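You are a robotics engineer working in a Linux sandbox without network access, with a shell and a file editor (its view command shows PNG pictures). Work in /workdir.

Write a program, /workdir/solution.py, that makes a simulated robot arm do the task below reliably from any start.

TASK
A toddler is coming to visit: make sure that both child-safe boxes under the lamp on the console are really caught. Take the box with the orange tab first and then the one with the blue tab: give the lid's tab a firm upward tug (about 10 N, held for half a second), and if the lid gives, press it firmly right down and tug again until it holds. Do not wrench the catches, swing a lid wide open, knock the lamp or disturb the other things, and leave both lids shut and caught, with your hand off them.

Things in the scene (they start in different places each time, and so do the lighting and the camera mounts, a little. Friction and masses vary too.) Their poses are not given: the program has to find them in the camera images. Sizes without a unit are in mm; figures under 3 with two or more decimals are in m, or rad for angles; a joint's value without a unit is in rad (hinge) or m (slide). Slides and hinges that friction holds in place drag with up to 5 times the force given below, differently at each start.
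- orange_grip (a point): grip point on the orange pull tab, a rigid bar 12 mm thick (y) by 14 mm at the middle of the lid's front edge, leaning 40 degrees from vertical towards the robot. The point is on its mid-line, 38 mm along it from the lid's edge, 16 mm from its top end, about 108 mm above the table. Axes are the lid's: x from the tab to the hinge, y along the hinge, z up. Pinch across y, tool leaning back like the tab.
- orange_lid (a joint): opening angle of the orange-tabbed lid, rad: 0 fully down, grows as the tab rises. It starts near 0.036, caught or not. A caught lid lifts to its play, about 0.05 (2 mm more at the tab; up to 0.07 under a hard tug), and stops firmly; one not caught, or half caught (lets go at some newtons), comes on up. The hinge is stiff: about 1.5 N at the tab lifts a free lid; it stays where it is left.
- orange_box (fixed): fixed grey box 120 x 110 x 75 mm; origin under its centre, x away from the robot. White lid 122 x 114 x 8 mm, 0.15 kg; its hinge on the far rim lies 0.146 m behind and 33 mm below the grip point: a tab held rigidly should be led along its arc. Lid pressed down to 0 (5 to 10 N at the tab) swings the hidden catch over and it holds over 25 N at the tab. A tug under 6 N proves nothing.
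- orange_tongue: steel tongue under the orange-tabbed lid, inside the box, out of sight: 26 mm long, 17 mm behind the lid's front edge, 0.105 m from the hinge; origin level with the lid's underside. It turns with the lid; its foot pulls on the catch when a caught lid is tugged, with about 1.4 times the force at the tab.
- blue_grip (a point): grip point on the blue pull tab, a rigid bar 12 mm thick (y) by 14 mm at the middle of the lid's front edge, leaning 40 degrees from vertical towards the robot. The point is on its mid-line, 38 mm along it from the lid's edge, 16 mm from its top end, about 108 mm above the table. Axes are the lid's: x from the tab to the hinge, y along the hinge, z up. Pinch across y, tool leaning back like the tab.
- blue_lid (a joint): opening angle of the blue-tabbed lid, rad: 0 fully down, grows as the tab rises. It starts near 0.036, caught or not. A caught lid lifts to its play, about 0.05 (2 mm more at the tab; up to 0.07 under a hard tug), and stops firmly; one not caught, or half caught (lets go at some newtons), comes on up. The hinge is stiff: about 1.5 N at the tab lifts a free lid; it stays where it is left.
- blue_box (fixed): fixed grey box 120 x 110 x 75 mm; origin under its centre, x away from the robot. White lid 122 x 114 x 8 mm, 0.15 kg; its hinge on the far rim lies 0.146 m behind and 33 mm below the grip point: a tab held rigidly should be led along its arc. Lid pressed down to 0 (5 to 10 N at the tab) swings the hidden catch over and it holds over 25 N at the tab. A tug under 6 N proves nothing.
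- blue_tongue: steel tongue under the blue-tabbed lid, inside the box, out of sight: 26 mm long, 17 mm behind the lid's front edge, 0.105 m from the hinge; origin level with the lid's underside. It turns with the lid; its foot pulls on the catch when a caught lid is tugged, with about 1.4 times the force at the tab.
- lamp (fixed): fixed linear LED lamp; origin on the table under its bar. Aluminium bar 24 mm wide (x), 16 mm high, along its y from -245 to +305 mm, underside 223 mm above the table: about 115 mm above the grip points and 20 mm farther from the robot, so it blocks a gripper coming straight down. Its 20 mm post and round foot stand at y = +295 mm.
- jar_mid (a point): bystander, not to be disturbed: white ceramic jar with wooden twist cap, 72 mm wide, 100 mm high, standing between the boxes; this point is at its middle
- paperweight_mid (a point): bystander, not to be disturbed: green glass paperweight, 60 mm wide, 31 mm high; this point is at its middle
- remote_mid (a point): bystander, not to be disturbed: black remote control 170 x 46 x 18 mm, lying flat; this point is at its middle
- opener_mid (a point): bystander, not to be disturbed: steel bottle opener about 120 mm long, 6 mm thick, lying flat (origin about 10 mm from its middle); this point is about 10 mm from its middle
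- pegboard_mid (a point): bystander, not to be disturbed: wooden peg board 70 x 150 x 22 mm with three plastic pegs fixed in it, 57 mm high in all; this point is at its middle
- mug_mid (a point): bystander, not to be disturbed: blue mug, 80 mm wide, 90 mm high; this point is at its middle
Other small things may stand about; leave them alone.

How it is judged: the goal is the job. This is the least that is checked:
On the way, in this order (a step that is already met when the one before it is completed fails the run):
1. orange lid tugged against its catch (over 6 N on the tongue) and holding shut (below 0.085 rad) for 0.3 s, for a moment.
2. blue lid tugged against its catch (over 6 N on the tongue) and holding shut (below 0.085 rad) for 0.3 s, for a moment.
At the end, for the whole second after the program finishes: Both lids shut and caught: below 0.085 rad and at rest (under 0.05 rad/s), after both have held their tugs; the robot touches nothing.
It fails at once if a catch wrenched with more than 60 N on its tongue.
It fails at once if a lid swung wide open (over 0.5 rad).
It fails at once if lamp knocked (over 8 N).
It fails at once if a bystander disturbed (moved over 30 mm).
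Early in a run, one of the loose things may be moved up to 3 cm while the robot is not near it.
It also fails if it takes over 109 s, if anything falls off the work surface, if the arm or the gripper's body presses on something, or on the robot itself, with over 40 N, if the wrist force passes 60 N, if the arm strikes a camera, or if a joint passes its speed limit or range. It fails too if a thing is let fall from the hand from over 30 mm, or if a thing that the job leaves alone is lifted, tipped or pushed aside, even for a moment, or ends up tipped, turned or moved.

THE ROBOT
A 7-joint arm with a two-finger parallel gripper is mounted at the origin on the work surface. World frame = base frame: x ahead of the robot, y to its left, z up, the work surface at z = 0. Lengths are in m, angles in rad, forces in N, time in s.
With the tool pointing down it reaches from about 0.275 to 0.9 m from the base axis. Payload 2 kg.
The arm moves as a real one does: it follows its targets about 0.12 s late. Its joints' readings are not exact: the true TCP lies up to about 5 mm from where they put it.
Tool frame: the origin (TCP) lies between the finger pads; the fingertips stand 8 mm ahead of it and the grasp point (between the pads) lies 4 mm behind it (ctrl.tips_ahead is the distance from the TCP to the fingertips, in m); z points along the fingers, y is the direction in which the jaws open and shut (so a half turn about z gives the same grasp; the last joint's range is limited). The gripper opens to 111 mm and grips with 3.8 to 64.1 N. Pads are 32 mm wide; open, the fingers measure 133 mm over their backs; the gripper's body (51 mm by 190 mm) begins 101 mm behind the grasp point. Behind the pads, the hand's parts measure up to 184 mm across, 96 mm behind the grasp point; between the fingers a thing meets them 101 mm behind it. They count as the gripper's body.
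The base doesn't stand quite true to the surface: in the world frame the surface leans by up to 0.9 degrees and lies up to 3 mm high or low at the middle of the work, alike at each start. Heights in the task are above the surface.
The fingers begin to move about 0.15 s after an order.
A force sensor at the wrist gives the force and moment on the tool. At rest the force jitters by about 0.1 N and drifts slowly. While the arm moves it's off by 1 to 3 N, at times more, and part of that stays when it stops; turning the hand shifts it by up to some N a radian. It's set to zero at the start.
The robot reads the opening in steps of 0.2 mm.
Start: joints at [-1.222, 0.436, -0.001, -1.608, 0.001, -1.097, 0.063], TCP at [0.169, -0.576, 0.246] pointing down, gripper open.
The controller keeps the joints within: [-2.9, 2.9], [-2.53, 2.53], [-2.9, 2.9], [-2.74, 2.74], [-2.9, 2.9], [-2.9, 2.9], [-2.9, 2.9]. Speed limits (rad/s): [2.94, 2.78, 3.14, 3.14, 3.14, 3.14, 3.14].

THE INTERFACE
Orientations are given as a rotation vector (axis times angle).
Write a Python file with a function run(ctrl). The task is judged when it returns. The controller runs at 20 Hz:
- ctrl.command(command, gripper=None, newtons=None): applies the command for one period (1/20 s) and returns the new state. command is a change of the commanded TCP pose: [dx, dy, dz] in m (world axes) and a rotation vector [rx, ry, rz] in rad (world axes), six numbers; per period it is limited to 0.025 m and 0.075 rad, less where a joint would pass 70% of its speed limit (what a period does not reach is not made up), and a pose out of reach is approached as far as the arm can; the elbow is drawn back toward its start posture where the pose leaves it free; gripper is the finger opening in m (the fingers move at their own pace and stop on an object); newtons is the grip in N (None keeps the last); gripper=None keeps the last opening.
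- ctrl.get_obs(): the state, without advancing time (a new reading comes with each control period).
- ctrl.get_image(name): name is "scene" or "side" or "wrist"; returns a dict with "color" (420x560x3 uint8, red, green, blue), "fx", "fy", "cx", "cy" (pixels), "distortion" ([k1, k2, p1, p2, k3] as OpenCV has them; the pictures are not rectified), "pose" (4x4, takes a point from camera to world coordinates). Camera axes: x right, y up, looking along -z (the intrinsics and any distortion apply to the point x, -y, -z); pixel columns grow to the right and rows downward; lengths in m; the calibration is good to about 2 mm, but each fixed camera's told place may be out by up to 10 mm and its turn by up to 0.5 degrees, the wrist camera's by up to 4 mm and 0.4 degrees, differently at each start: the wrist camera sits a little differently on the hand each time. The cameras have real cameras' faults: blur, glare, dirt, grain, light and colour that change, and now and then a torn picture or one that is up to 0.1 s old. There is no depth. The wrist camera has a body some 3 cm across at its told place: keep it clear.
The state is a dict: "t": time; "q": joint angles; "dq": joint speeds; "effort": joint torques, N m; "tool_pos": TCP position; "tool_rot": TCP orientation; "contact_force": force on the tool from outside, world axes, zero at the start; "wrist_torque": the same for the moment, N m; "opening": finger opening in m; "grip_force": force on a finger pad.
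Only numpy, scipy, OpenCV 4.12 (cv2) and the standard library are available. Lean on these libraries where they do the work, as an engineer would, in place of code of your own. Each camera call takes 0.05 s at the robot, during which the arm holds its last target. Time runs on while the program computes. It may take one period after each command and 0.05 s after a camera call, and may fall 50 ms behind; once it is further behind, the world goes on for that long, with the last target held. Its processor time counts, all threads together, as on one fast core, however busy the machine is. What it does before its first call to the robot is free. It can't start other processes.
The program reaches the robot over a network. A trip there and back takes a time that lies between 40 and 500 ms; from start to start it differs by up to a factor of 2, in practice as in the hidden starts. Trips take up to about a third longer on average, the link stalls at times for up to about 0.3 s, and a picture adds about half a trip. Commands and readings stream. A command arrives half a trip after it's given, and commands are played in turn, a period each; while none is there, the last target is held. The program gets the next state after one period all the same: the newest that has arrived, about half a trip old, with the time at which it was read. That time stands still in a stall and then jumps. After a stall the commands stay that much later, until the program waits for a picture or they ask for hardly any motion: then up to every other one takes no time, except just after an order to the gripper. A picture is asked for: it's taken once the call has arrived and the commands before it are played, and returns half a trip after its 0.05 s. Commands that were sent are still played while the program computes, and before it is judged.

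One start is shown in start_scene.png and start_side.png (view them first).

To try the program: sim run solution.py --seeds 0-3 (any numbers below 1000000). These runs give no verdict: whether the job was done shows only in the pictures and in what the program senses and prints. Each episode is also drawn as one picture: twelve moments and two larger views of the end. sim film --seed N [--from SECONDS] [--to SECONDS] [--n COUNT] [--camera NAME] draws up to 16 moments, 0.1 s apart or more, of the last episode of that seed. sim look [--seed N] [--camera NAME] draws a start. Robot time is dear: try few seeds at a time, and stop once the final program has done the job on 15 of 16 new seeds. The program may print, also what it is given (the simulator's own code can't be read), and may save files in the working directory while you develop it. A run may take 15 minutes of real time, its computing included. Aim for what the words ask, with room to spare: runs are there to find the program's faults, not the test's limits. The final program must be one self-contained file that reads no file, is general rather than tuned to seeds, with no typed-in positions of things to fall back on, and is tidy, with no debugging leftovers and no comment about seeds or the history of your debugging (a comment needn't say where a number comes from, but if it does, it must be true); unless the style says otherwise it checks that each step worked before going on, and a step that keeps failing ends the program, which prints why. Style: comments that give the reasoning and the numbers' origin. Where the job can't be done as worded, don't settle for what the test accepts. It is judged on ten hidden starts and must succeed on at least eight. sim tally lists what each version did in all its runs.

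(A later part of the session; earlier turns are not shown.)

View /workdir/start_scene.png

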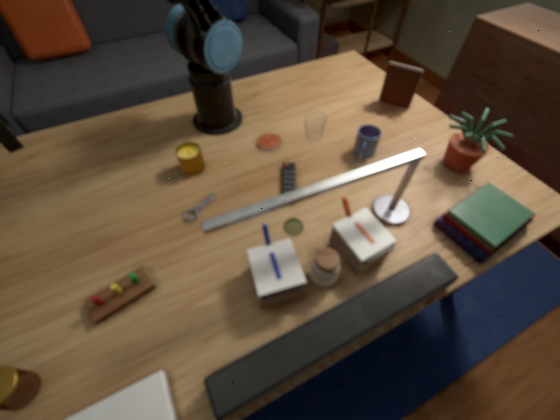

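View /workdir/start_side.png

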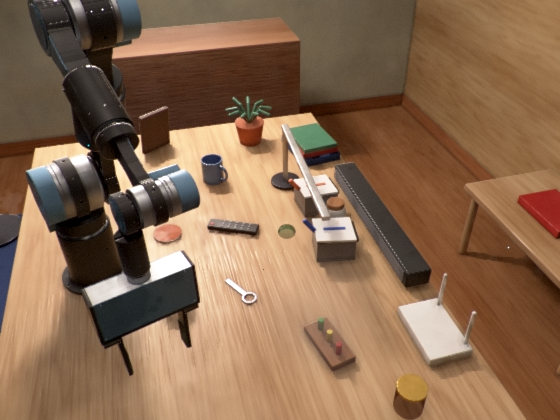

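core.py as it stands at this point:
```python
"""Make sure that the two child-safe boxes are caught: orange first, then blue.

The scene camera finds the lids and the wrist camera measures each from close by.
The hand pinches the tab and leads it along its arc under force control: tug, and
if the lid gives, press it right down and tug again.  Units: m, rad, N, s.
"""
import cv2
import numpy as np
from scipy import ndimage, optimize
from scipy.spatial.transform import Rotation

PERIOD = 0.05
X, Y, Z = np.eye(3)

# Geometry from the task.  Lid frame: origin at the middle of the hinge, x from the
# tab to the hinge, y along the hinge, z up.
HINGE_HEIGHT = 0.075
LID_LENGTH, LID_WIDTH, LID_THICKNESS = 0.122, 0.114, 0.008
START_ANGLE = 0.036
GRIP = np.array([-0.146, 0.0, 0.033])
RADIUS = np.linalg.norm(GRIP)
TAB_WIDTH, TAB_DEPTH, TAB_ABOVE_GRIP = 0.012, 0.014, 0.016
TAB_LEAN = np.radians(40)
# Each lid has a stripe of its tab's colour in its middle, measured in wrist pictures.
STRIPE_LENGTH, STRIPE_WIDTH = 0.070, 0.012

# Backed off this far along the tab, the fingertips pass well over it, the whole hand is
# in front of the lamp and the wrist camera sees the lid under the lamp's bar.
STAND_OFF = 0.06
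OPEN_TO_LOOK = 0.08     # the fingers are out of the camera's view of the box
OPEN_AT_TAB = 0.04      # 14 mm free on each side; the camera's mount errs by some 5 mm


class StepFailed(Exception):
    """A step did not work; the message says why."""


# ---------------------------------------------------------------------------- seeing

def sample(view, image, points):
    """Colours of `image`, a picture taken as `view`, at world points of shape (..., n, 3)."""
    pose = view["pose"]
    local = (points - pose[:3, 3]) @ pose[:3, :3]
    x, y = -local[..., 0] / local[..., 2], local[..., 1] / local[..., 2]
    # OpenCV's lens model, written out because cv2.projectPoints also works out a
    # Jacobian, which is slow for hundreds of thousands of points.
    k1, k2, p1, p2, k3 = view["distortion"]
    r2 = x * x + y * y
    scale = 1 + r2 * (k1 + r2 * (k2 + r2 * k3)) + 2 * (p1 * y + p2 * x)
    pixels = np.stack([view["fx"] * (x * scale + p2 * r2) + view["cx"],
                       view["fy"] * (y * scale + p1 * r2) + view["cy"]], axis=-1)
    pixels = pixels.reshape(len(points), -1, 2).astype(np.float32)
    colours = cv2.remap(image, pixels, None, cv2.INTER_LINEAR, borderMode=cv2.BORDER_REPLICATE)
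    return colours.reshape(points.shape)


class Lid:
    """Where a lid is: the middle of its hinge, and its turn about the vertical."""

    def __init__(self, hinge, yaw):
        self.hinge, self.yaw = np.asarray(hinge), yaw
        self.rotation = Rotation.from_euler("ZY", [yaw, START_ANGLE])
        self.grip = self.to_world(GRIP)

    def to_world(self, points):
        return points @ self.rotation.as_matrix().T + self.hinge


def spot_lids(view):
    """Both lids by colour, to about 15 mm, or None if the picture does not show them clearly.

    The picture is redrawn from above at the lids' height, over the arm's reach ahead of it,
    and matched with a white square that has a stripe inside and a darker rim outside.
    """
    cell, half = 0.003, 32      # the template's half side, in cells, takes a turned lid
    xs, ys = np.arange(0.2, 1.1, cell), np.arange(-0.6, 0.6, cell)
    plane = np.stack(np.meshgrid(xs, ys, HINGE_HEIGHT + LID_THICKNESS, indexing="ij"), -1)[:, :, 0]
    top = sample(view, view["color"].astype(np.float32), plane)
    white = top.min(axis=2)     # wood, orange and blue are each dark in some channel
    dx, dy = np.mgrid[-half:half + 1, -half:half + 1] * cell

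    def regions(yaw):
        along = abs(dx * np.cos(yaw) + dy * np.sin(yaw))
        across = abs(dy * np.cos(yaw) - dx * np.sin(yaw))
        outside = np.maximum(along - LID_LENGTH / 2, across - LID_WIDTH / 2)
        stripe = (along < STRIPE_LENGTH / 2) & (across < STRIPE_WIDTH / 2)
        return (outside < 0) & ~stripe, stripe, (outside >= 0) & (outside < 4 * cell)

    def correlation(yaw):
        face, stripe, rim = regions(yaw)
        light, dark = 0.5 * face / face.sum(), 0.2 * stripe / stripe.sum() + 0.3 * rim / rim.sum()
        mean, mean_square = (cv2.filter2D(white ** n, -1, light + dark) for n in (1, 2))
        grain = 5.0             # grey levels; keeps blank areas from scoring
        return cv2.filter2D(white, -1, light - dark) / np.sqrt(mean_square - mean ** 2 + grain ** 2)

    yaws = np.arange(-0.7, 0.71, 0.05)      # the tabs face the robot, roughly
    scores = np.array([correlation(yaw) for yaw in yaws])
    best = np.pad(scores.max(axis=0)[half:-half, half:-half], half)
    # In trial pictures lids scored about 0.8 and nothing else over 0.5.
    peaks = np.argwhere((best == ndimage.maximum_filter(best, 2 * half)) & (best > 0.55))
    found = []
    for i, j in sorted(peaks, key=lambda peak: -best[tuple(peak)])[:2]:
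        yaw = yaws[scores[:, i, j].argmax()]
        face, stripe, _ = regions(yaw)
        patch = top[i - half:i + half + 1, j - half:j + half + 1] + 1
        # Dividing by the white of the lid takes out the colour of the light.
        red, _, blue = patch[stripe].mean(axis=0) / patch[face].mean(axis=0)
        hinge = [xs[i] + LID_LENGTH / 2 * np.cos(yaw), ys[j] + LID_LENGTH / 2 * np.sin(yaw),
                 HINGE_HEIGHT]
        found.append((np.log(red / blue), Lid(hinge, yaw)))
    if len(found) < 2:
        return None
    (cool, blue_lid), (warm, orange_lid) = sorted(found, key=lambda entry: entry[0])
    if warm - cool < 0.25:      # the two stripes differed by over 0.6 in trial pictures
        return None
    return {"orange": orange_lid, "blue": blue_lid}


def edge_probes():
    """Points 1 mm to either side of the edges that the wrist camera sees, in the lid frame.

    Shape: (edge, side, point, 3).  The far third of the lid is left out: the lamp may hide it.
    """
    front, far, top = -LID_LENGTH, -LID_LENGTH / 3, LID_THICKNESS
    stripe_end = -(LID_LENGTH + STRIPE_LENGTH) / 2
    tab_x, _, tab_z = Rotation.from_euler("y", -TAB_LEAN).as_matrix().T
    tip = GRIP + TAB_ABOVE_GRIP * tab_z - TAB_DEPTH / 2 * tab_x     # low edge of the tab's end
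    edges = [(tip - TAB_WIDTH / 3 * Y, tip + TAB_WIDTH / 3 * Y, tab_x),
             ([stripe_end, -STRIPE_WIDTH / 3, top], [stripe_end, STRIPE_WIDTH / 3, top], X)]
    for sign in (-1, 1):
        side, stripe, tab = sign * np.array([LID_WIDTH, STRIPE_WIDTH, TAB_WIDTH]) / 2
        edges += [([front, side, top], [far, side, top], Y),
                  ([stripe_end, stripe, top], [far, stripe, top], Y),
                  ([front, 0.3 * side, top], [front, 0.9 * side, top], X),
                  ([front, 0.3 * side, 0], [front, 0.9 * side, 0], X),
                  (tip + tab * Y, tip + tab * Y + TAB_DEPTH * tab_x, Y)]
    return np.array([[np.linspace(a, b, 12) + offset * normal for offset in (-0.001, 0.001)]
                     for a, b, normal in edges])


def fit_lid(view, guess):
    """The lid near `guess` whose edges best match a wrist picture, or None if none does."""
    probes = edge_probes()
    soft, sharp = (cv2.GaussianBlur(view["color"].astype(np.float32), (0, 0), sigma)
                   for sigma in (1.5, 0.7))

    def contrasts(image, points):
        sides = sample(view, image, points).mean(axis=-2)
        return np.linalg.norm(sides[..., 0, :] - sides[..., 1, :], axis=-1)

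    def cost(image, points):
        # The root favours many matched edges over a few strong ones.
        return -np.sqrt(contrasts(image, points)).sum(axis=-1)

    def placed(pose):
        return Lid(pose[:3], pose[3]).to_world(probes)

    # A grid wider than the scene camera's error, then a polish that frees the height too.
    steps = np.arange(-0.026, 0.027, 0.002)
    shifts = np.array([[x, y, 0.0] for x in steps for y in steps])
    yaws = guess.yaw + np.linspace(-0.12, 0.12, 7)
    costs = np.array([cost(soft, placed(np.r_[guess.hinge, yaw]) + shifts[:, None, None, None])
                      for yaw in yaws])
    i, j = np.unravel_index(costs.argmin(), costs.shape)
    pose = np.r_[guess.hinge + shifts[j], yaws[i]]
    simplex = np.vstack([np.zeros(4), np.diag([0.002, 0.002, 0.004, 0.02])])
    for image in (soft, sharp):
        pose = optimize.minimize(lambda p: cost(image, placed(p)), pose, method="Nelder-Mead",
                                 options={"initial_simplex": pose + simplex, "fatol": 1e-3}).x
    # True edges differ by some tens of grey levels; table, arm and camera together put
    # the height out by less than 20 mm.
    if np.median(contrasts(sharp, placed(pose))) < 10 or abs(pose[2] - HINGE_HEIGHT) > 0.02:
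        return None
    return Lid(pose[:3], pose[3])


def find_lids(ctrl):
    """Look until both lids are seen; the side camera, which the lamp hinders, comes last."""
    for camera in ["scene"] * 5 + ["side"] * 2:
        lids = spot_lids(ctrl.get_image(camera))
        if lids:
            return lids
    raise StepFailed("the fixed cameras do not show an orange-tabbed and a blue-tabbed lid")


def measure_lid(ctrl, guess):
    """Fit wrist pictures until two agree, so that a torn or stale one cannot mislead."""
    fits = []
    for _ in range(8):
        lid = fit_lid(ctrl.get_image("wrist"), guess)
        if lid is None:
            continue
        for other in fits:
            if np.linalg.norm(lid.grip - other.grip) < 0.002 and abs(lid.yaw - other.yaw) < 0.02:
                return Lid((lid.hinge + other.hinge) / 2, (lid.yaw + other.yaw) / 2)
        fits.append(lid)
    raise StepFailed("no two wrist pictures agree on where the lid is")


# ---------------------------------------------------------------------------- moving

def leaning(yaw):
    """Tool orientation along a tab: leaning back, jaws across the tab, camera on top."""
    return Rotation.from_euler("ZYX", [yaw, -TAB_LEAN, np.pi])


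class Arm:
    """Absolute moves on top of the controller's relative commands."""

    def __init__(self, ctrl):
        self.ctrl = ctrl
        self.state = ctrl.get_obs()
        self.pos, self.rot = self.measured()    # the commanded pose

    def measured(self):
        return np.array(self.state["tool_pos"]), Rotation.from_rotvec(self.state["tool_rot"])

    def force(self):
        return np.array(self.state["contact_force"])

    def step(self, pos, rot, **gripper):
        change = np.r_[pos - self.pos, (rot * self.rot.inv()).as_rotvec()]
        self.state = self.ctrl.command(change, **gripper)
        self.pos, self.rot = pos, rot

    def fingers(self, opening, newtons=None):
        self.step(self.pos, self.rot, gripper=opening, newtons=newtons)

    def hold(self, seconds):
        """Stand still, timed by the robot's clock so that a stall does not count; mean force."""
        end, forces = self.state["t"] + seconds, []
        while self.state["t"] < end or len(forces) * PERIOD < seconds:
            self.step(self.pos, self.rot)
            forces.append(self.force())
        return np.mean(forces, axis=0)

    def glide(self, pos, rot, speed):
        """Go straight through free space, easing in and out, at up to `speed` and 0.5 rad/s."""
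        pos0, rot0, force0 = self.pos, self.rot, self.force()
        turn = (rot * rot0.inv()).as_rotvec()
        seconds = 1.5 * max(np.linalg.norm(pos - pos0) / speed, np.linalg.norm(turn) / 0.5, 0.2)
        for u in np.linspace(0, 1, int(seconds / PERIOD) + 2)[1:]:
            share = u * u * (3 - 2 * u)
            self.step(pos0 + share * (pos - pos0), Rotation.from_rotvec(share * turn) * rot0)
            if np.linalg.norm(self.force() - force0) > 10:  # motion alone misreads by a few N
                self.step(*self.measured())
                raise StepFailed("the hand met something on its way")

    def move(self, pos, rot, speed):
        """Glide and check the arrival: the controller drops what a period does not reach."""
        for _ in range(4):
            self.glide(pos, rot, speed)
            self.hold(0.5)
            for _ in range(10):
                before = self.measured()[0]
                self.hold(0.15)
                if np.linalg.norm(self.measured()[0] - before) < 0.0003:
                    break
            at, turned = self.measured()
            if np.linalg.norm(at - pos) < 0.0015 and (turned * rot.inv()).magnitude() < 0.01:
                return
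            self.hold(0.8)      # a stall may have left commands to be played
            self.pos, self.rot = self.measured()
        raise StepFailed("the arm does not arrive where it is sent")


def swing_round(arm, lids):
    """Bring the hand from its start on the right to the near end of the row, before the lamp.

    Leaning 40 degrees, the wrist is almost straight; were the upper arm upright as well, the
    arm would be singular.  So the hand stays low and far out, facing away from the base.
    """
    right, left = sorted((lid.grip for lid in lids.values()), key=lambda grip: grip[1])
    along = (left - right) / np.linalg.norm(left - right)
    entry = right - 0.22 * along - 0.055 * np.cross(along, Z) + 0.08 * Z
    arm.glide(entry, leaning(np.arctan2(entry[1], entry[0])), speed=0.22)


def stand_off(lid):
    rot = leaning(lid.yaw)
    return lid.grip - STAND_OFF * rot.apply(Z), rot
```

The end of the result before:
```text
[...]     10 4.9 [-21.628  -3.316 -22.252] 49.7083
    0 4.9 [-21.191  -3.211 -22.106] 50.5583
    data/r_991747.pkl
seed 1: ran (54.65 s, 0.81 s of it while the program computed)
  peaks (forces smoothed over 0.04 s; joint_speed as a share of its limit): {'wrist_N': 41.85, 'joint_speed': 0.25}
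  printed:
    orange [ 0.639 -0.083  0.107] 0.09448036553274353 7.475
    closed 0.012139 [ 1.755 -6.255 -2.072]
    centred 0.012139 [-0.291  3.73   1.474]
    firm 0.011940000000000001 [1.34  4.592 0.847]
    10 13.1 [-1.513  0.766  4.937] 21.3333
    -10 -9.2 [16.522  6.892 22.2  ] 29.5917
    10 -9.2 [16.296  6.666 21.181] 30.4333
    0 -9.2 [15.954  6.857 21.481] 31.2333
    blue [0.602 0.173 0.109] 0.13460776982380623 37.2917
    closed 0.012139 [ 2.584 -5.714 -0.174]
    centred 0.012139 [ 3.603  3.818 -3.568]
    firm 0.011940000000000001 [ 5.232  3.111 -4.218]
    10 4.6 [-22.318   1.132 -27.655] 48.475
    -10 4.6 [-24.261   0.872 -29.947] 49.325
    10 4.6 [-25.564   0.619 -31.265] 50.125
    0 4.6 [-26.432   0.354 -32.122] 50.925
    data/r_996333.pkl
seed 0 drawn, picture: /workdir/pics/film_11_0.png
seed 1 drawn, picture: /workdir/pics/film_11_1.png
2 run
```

```bash
cd /workdir; cat > plot.py <<'E'
import sys,pickle,numpy as np,cv2
from scipy.spatial.transform import Rotation as Rot
def panel(t,ys,names,W=1800,H=300):
    im=np.full((H,W,3),255,'u1');ys=np.array(ys);lo,hi=ys.min()-1e-3,ys.max()+1e-3
    fx=lambda t_:((t_-t[0])/(t[-1]-t[0])*(W-50)+45);fy=lambda y:(H-10-(y-lo)/(hi-lo)*(H-20))
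    st=[s for s in(.01,.02,.05,.1,.2,.5,1,2,5,10,20,50,100) if (hi-lo)/s<13][0]
    for v in np.arange(np.ceil(lo/st),hi/st)*st:
        cv2.line(im,(45,int(fy(v))),(W,int(fy(v))),(220,)*3);cv2.putText(im,'%.3g'%v,(0,int(fy(v))+4),0,.4,(0,0,0))
    for v in range(int(t[0])+1,int(t[-1])+1):
        cv2.line(im,(int(fx(v)),0),(int(fx(v)),H),(220,)*3);cv2.putText(im,str(v),(int(fx(v)),H-2),0,.4,(0,0,0))
    for i,(y,n) in enumerate(zip(ys,names)):
        c=[(0,0,220),(0,150,0),(220,0,0),(160,160,255),(130,220,130),(255,180,130)][i]
        cv2.polylines(im,[np.c_[fx(t),fy(y)].astype('i4')],False,c,1,cv2.LINE_AA);cv2.putText(im,n,(60+90*i,15),0,.5,c)
    return im
def segs(f):
    L=pickle.load(open(f,'rb'))['log'];on=np.array([o['opening']<.025 for o in L]+[False]);e=np.flatnonzero(np.diff(on))
    for a,b in e.reshape(-1,2):
        S=L[a-8:b+5];g=lambda k:np.array([o[k] for o in S]);R=Rot.from_rotvec(S[0]['tool_rot']);ay=-R.apply([0,1,0]);ax=np.cross(ay,[0,0,1]);ar=-ax*np.cos(.258)+np.array([0,0,np.sin(.258)]);B=np.array([np.cross(ay,ar),ay,ar])
        yield g('t'),B@(g('tool_pos')-S[0]['cp']).T*1e3,B@(g('cp')-S[0]['cp']).T*1e3,-B@(g('contact_force')-g('contact_force')[:4].mean(0)).T,-B@(g('wrist_torque')-g('wrist_torque')[:4].mean(0)).T,S
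if __name__=='__main__':
    ims=[]
    for f in sys.argv[1:]:
        for t,p,c,F,M,S in segs(f):
            ims+=[panel(t,[*p,*c],'tan y rad ct cy cr'.split(),H=220),panel(t,F,'Ft Fy Fr'.split(),H=260)]
            if len(sys.argv)==2: ims+=[panel(t,M,'Mt My Mr'.split(),H=180)]
    cv2.imwrite('v.png',np.vstack(ims))
E
python3 plot.py data/r_991747.pkl; cp v.png v1.png; python3 plot.py data/r_996333.pkl
```

View /workdir/v1.png

View /workdir/v.png

View /workdir/pics/film_11_0.png

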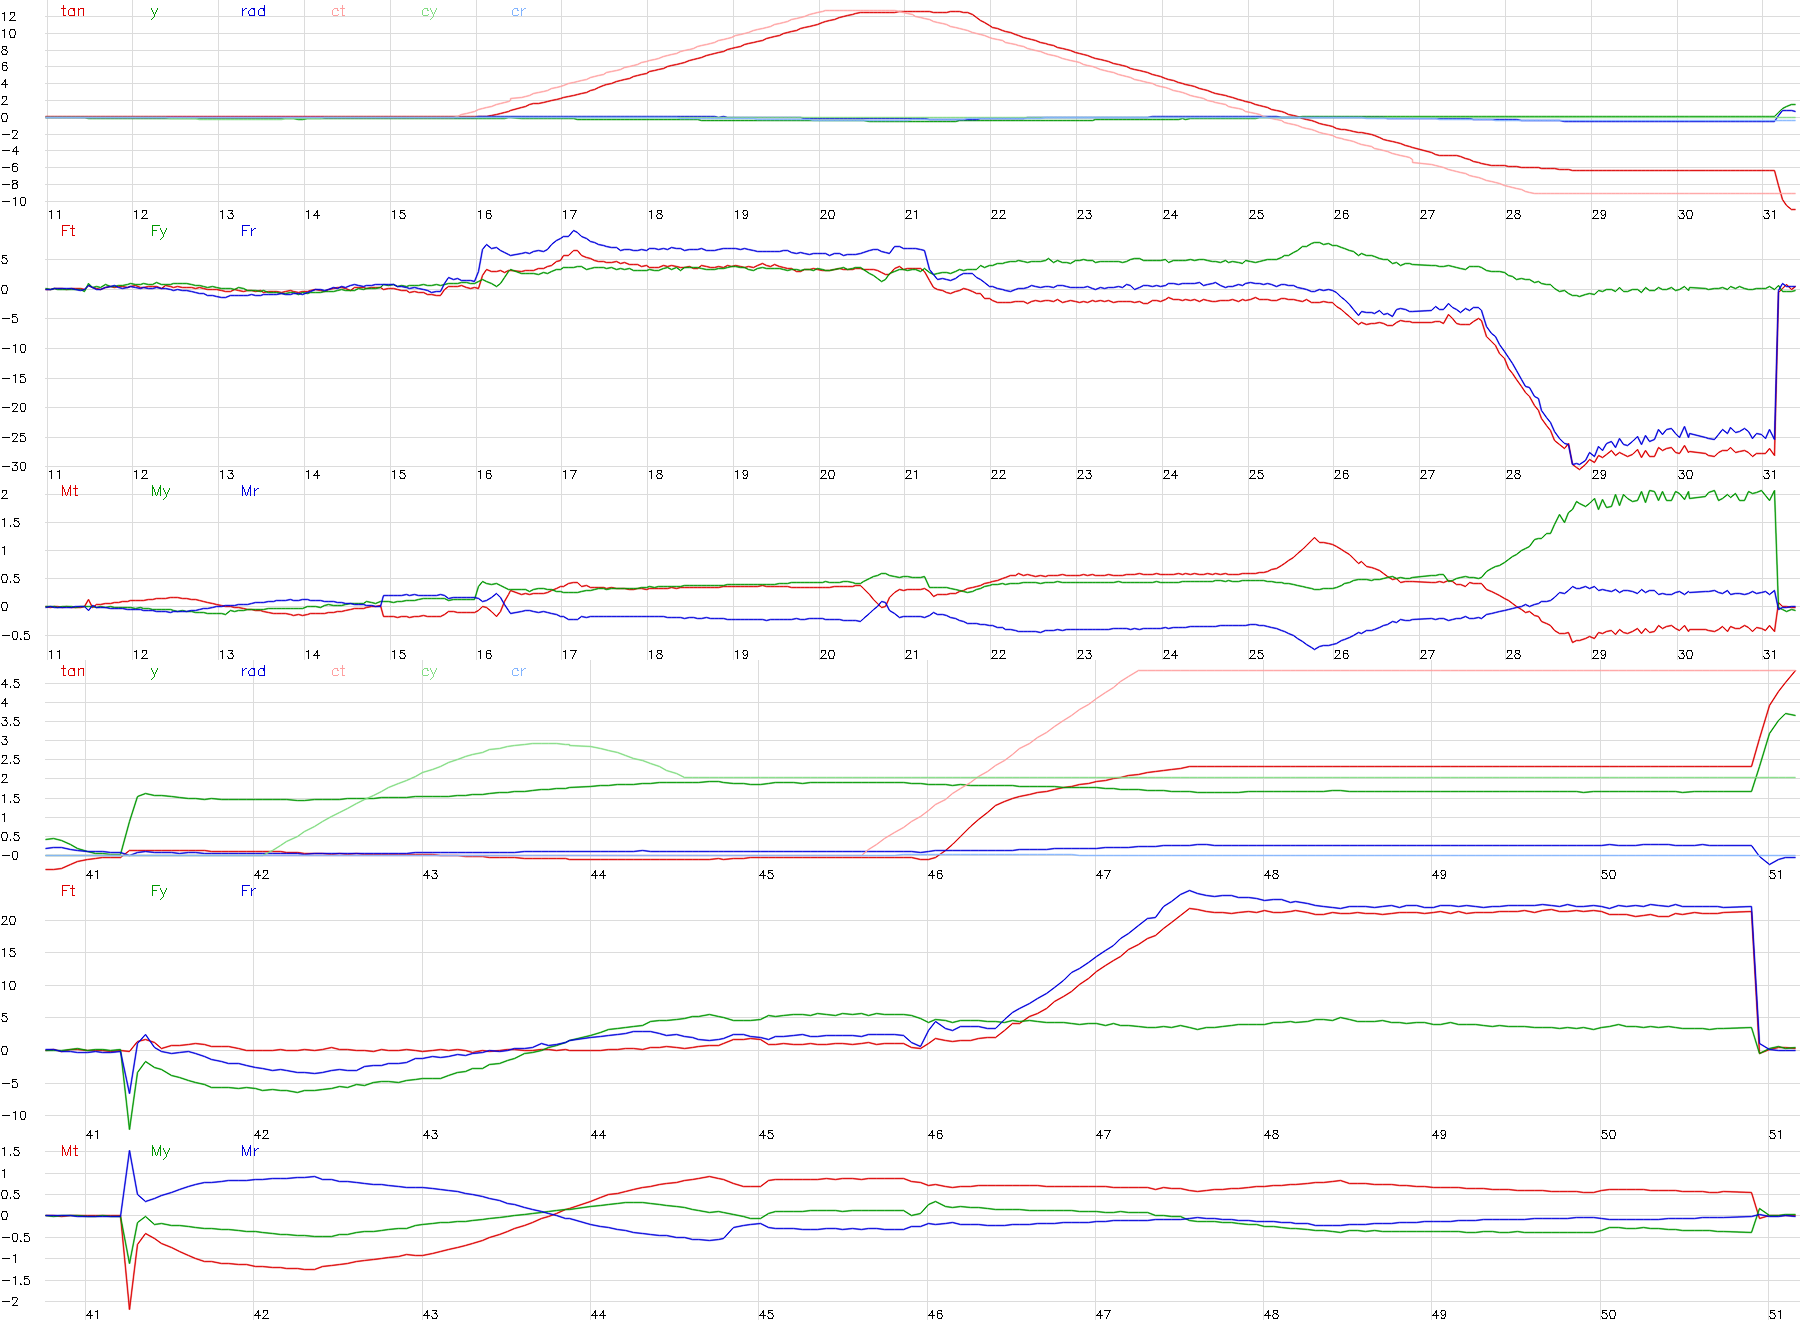

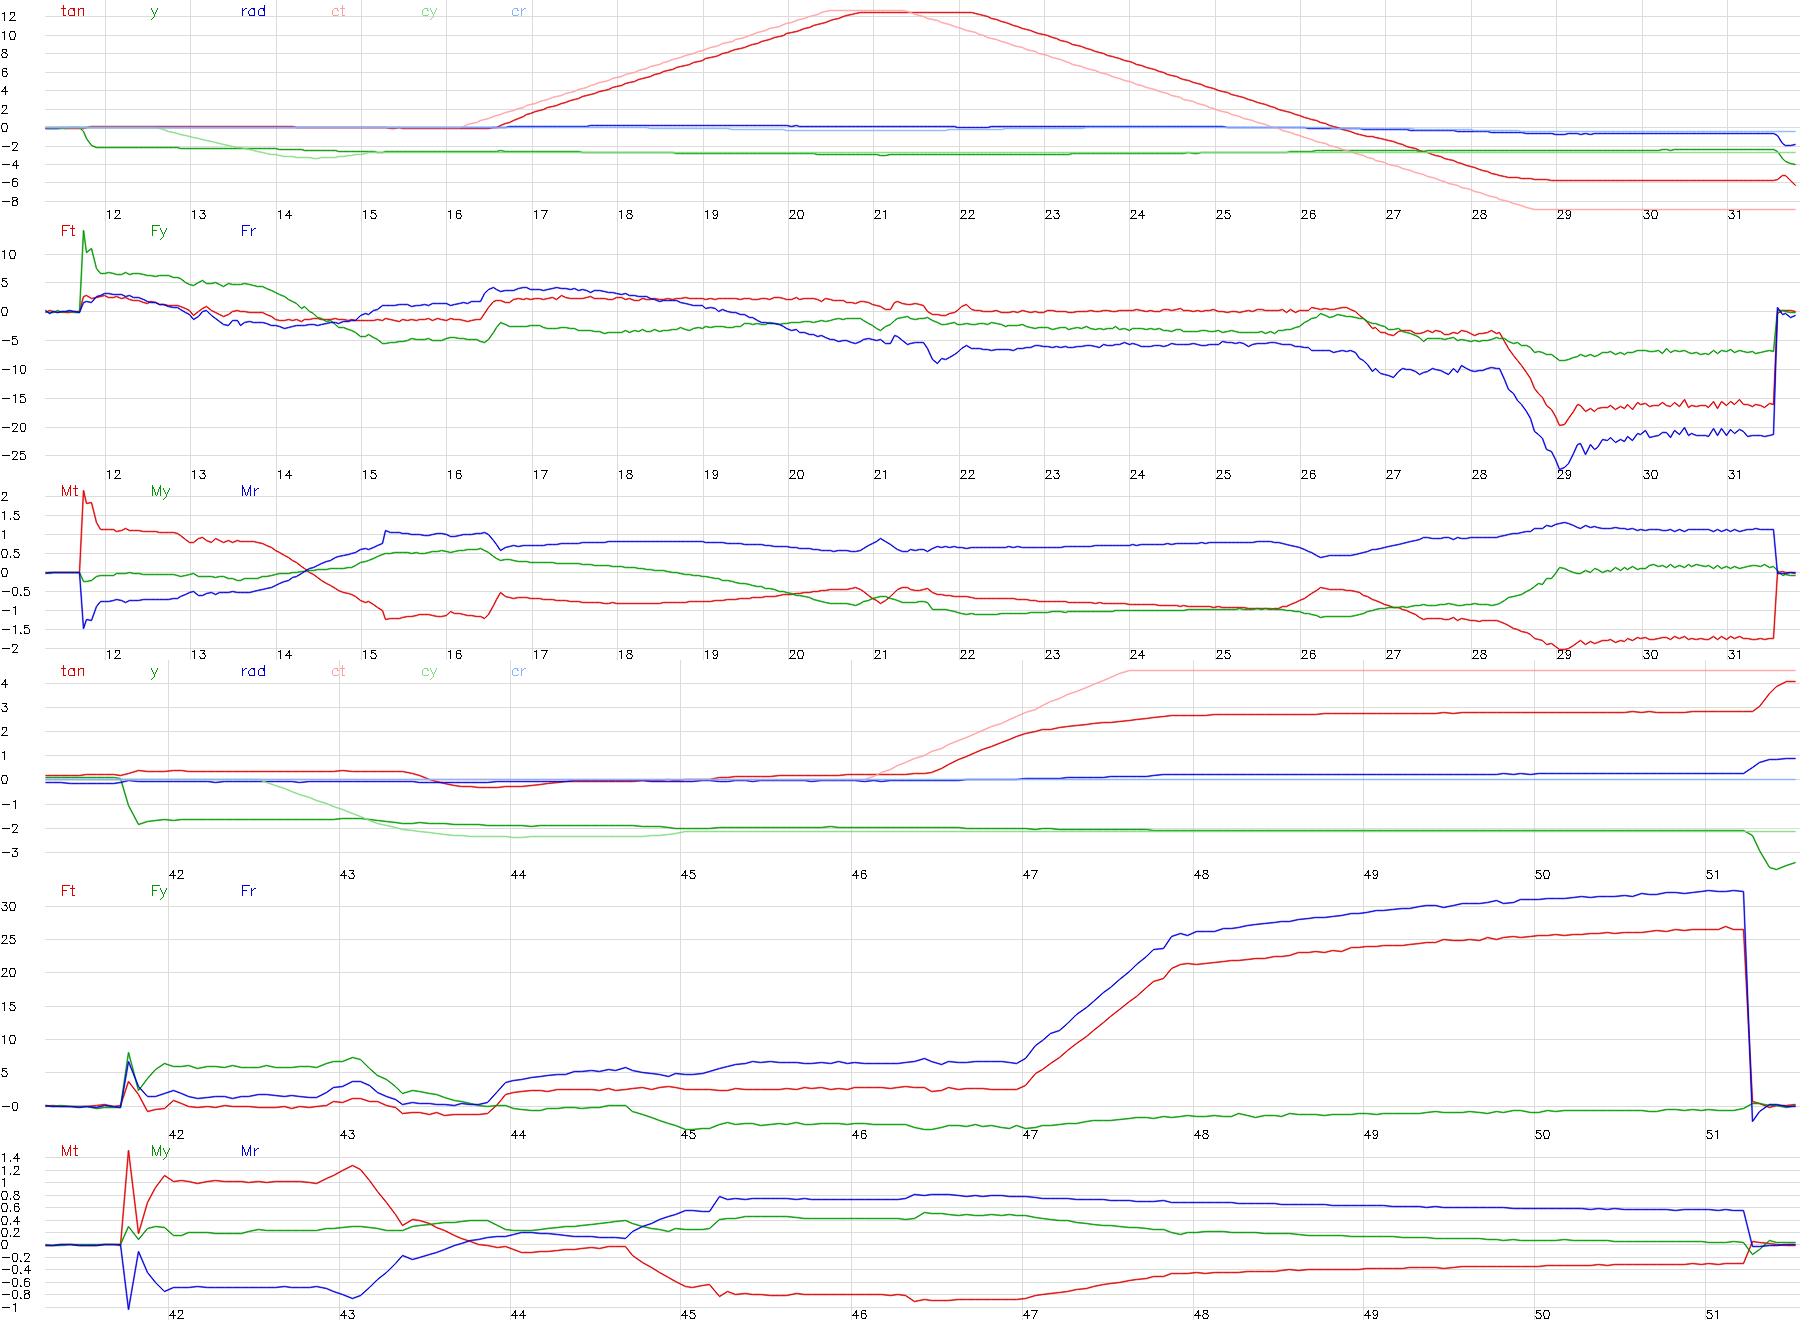

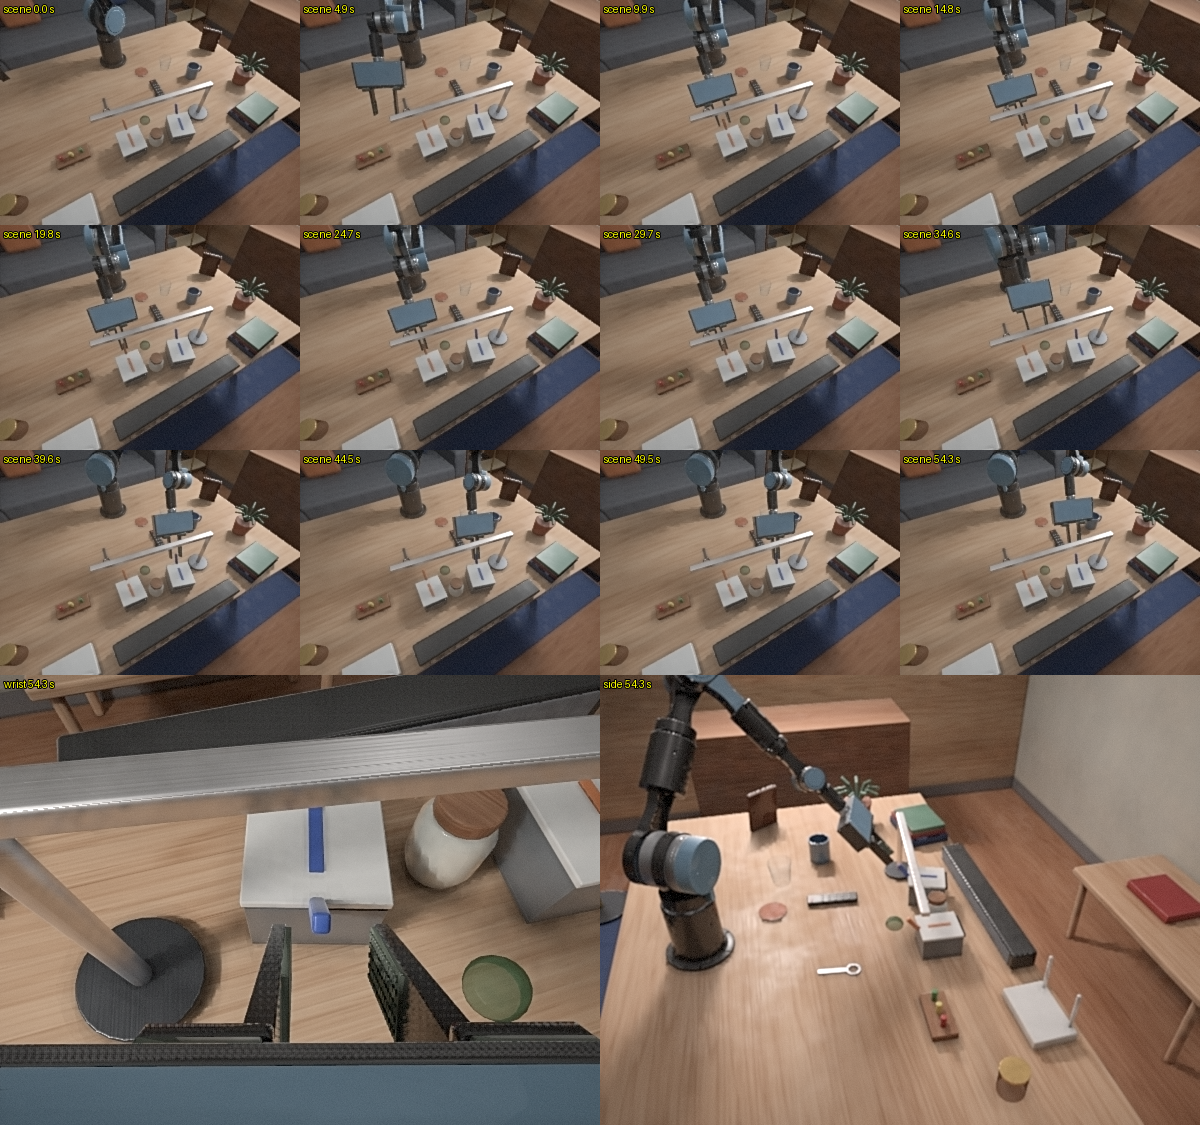

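```bash
cd /workdir; cat > lev.py <<'E'
from plot import *
np.set_printoptions(precision=3, suppress=True,linewidth=200)
ims=[]
for f in sys.argv[1:]:
    for t,p,c,F,M,S in segs(f):
        Fx=.817*F[0]-.577*F[2];Mx=.817*M[0]-.577*M[2]
        light=np.array([o['grip_force']<10 for o in S])
        print('L from Fy',(Mx[light]@F[1][light])/(F[1][light]**2).sum(),'from Fx',-(M[1][light]@Fx[light])/(Fx[light]**2).sum(),Fx[light].std())
        ims.append(panel(t,np.clip([F[0]]+[F[0]+(M[1]+L*Fx)/.15 for L in(.18,.24)],-12,12),['Ft','.18','.24']))
cv2.imwrite('v.png',np.vstack(ims))
E
python3 lev.py data/r_991747.pkl data/r_996333.pkl
```

View /workdir/v.png

```text
L from Fy 0.1910972784571683 from Fx 0.15680234101706347 0.2551913110925194
L from Fy 0.23300483974174102 from Fx 0.2396359602711986 1.065851562931113
L from Fy 0.20601680078137838 from Fx 0.1917035924382397 0.560447532951864
L from Fy 0.21035610333911323 from Fx 0.26610263740412515 0.5452646897084669
```

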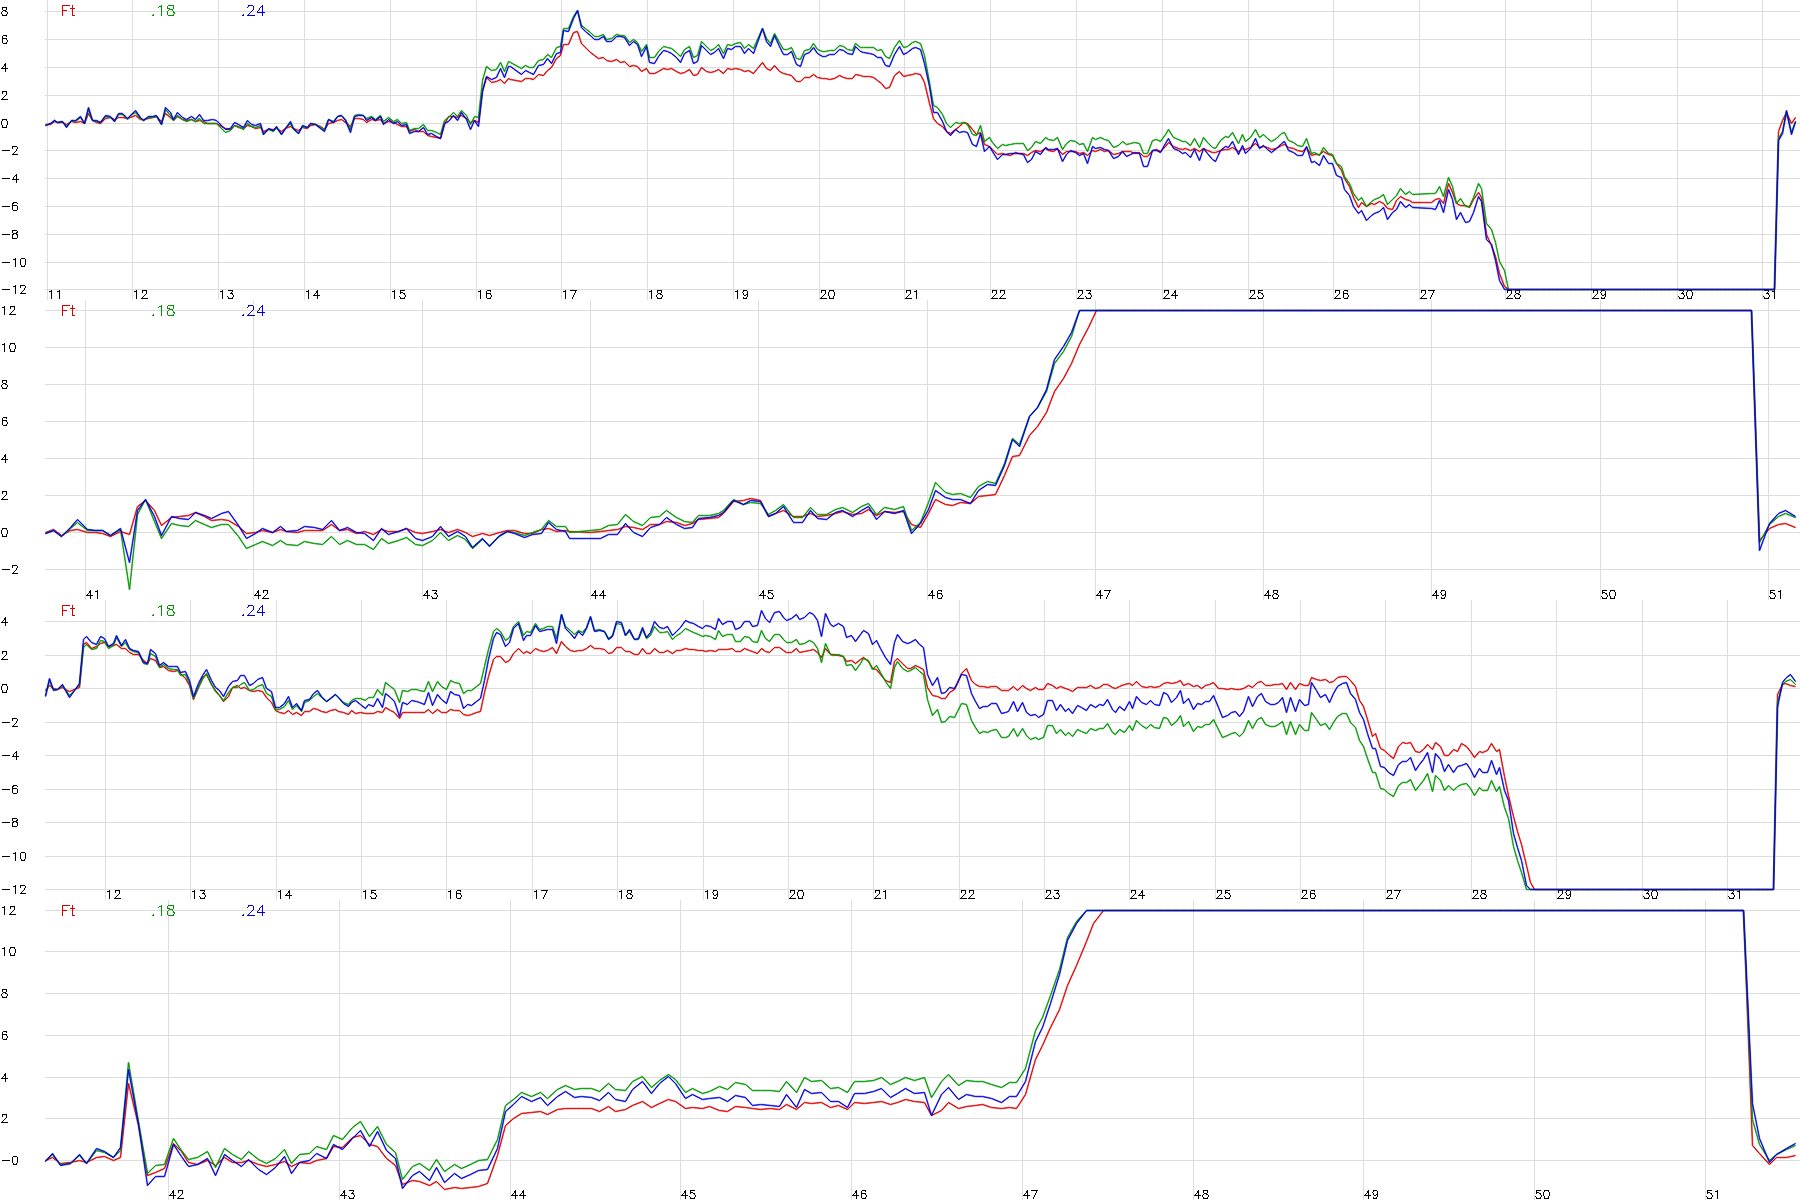

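```bash
cd /workdir; cat > tail.py <<'E'

# ---------------------------------------------------------------------------- tugging

class Tab:
    """A tab between the pads.  Vectors have three parts: up the arc, along the hinge, outwards."""

    def __init__(self, arm, lid):
        self.arm, self.hinge = arm, lid.hinge
        sideways, outwards = lid.rotation.apply([Y, GRIP / RADIUS])
        self.axes = np.array([np.cross(sideways, outwards), sideways, outwards])
        self.zero = arm.hold(0.4)       # moving and turning the hand has shifted the sensor
        self.pos, self.rot = arm.pos, arm.rot
        self.travel = 0.0               # commanded way along the arc
        self.easing = np.zeros(3)       # commanded shift off the arc, which spares the hinge
        self.read_at = None

    def load(self):
        """The force of the hand on the tab."""
        return self.axes @ (self.zero - self.arm.force())

    def shift(self):
        """How far the hand has really moved."""
        return self.axes @ (self.arm.measured()[0] - self.pos)

    def is_held(self):
        return abs(self.arm.state["opening"] - TAB_WIDTH) < 0.003

    def lead(self, speed, **gripper):
        """Go along the arc for a period, giving way across it.  Return whether there is news."""
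        if self.arm.state["t"] != self.read_at:     # in a stall, do not push on blind
            self.read_at = self.arm.state["t"]
            _, sideways, outwards = self.load()
            self.travel += speed * PERIOD
            # Sideways the target follows the hand to where the tab has drawn it.
            follow = (self.shift()[1] - 0.0001 * sideways - self.easing[1]) / 0.3
            # The arm is stiff along the tool and soft across it, so a tug also pulls outwards.
            # Yielding across the tool (up and in) sheds that pull and keeps the tug.
            shed = GAIN * outwards
            self.easing += np.array([shed, follow, -shed]) * PERIOD
        turn = Rotation.from_rotvec(self.axes[1] * self.travel / RADIUS)
        self.arm.step(self.hinge + turn.apply(self.pos - self.hinge) + self.easing @ self.axes,
                      turn * self.rot, **gripper)
        return self.arm.state["t"] != self.read_at

    def pinch(self):
        """Shut slowly and lightly, so that the hand centres itself without a jolt, then firmly."""
        for opening in np.arange(0.026, 0.008, -0.0005):
            self.lead(0, gripper=opening, newtons=8)
        for _ in range(12):
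            self.lead(0)
        self.lead(0, gripper=0.0, newtons=GRIP_FORCE)
        for _ in range(40):
            self.lead(0)
            if self.is_held() and self.arm.state["grip_force"] > 0.7 * GRIP_FORCE:
                return True
        return False

    def strive(self, force, free_to=None):
        """One period of working towards `force` along the arc.  Return whether there is news.

        Up to the travel `free_to` nothing can stop the lid, so the hand goes faster there.
        """
        load = self.load()
        if np.linalg.norm(load) > MAX_LOAD:
            raise StepFailed(f"the load on the tab passed {MAX_LOAD:.0f} N")
        if not self.is_held():
            raise StepFailed("the tab slipped out of the fingers")
        if self.arm.state["t"] > DEADLINE:
            raise StepFailed("time has run out")
        speed = GAIN * (force - load[0])
        if free_to is not None and (free_to - self.travel - self.easing[0]) * force > 0 < speed * force:
            speed = np.copysign(FREE_SPEED, force)
        return self.lead(speed)

    def stands(self, readings, force):
        """Whether the lid has borne `force` without moving for HOLD_TIME; keeps `readings`."""
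        now, load, lift = self.arm.state["t"], self.load()[0], self.shift()[0]
        if np.sign(force) * (force - load) > FORCE_SLACK:
            readings.clear()
            return False
        readings.append((now, lift, load))
        while abs(lift - readings[0][1]) > 0.0003:
            del readings[0]
        return len(readings) > 5 and now - readings[0][0] >= HOLD_TIME

    def tug(self):
        """Tug upwards: True if the lid holds, False if it gives."""
        force, drags, readings = TUG_FORCE, [], []
        for _ in range(round(STROKE_TIME / PERIOD)):
            if not self.strive(force, free_to=PLAY):
                continue
            load, lift = self.load()[0], self.shift()[0]
            if 0.2 * PLAY < lift < 0.8 * PLAY:      # here only the hinge resists
                drags.append(load)
                force = np.clip(np.median(drags) + CATCH_FORCE, TUG_FORCE, MAX_TUG_FORCE)
            if lift > GIVEN_LIFT:
                print(f"  tug: the lid gives ({lift * 1000:.1f} mm up)")
                return False
            if self.stands(readings, force):
                print(f"  tug: the lid holds {load:.1f} N ({lift * 1000:.1f} mm up)")
                return True
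        raise StepFailed("the lid neither gave nor took the full tug")

    def press(self, force):
        """Press the lid down until it stands on the box."""
        readings = []
        for _ in range(round(STROKE_TIME / PERIOD)):
            if self.strive(-force, free_to=-START_ANGLE * RADIUS) and self.stands(readings, -force):
                print(f"  press: {-self.load()[0]:.1f} N ({-self.shift()[0] * 1000:.1f} mm down)")
                return
        raise StepFailed("the lid did not come to a stop when pressed")

    def let_go(self):
        """Take the load off first, or the arm would spring away; then open the fingers."""
        for _ in range(60):
            if abs(self.load()[0]) < 3:
                break
            self.lead(-GAIN * self.load()[0])
        self.arm.hold(0.3)
        self.arm.fingers(OPEN_AT_TAB)
        for _ in range(30):
            self.arm.hold(0.1)
            if self.arm.state["opening"] > 0.8 * OPEN_AT_TAB:
                return
        raise StepFailed("the fingers do not open")


def tug_until_caught(tab):
    if tab.tug():
        return
    for force in PRESS_FORCES:
        tab.press(force)
        if tab.tug():
            return
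    raise StepFailed(f"the lid still gives after {len(PRESS_FORCES)} presses")


def secure(ctrl, arm, lid):
    """Take hold of a lid's tab, see that the lid is caught, and back off, whatever the outcome."""
    for _ in range(3):
        arm.fingers(OPEN_TO_LOOK)
        arm.move(*stand_off(lid), speed=0.15)
        lid = measure_lid(ctrl, lid)
        away, rot = stand_off(lid)
        arm.fingers(OPEN_AT_TAB)
        arm.glide(away, rot, speed=0.06)
        # The grasp point lies 4 mm behind the TCP.
        arm.move(lid.grip + 0.004 * rot.apply(Z), rot, speed=0.07)
        tab = Tab(arm, lid)
        try:
            if tab.pinch():
                tug_until_caught(tab)
                return
        finally:
            tab.let_go()
            arm.move(away, rot, speed=0.1)
    raise StepFailed("the fingers missed the tab three times")


def run(ctrl):
    stage = "finding the boxes"
    try:
        lids = find_lids(ctrl)
        arm = Arm(ctrl)
        swing_round(arm, lids)
        for colour in ("orange", "blue"):
            stage = f"the {colour} box"
            print(f"{colour} box:")
            secure(ctrl, arm, lids[colour])
    except (StepFailed, ctrl.MotionError) as reason:
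        print(f"Stopped at {stage}: {reason}.")
        return
    print("Both lids held their tugs and are shut; the hand is clear.")
E
python3 - <<'E'
s=open('/workdir/core.py').read()
s=s.replace('''

class StepFailed''','''
GRIP_FORCE = 35.0       # carries the tug down to a friction coefficient of 0.2
TUG_FORCE = 11.0        # aimed for; the tug counts from FORCE_SLACK less, the task's 10 N
FORCE_SLACK = 1.0
HOLD_TIME = 0.6         # the task's half second, and a little to spare
CATCH_FORCE = 8.0       # a stiff hinge takes part of the tug: leave the catch well over 6 N,
MAX_TUG_FORCE = 14.0    # but stay far below the 25 N that it is sure to hold
PRESS_FORCES = (12.0, 15.0, 18.0, 18.0)     # 5 to 10 N should do; firmer if it did not
MAX_LOAD = 35.0         # 43 N at the tab would put the wrenching 60 N on the tongue
# Lifts of the tab from where it starts.  The catch took up at 1.5 to 2 mm in trials; a caught
# lid never passes 0.07 rad, so one that does has given.
PLAY = 0.0015
GIVEN_LIFT = (0.073 - START_ANGLE) * RADIUS
# Arm and catch together measured about 6 N/mm and answer a command about 0.45 s late.
# This gain, in m/s per N, gives a time constant of 1 s and so little overshoot.
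GAIN = 0.00017
FREE_SPEED = 0.004
STROKE_TIME = 15.0      # a tug or a press takes about a third of this
DEADLINE = 101.0        # leaves time to let go within the 109 s allowed


class StepFailed''',1)
open('/workdir/solution.py','w').write(s+open('/workdir/tail.py').read())
E
cat solution.py logwrap.py > dev.py; sim run dev.py --seeds 1-2
```

```text
seed 1: ran (49.1 s, 0.87 s of it while the program computed)
  peaks (forces smoothed over 0.04 s; joint_speed as a share of its limit): {'wrist_N': 22.8, 'joint_speed': 0.25}
  printed:
    orange box:
      tug: the lid gives (5.6 mm up)
      press: 11.5 N (5.4 mm down)
      tug: the lid holds 14.9 N (2.9 mm up)
    blue box:
      tug: the lid holds 16.2 N (2.3 mm up)
    Both lids held their tugs and are shut; the hand is clear.
    data/r_996333.pkl
seed 2: ran (49.04 s, 0.92 s of it while the program computed)
  peaks (forces smoothed over 0.04 s; joint_speed as a share of its limit): {'wrist_N': 25.38, 'joint_speed': 0.24}
  printed:
    orange box:
      tug: the lid gives (5.6 mm up)
      press: 12.3 N (5.7 mm down)
      tug: the lid holds 13.1 N (2.7 mm up)
    blue box:
      tug: the lid holds 15.5 N (2.4 mm up)
    Both lids held their tugs and are shut; the hand is clear.
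    data/r_1009801.pkl
seed 1 drawn, picture: /workdir/pics/film_13_1.png
seed 2 drawn, picture: /workdir/pics/film_13_2.png
2 run
```

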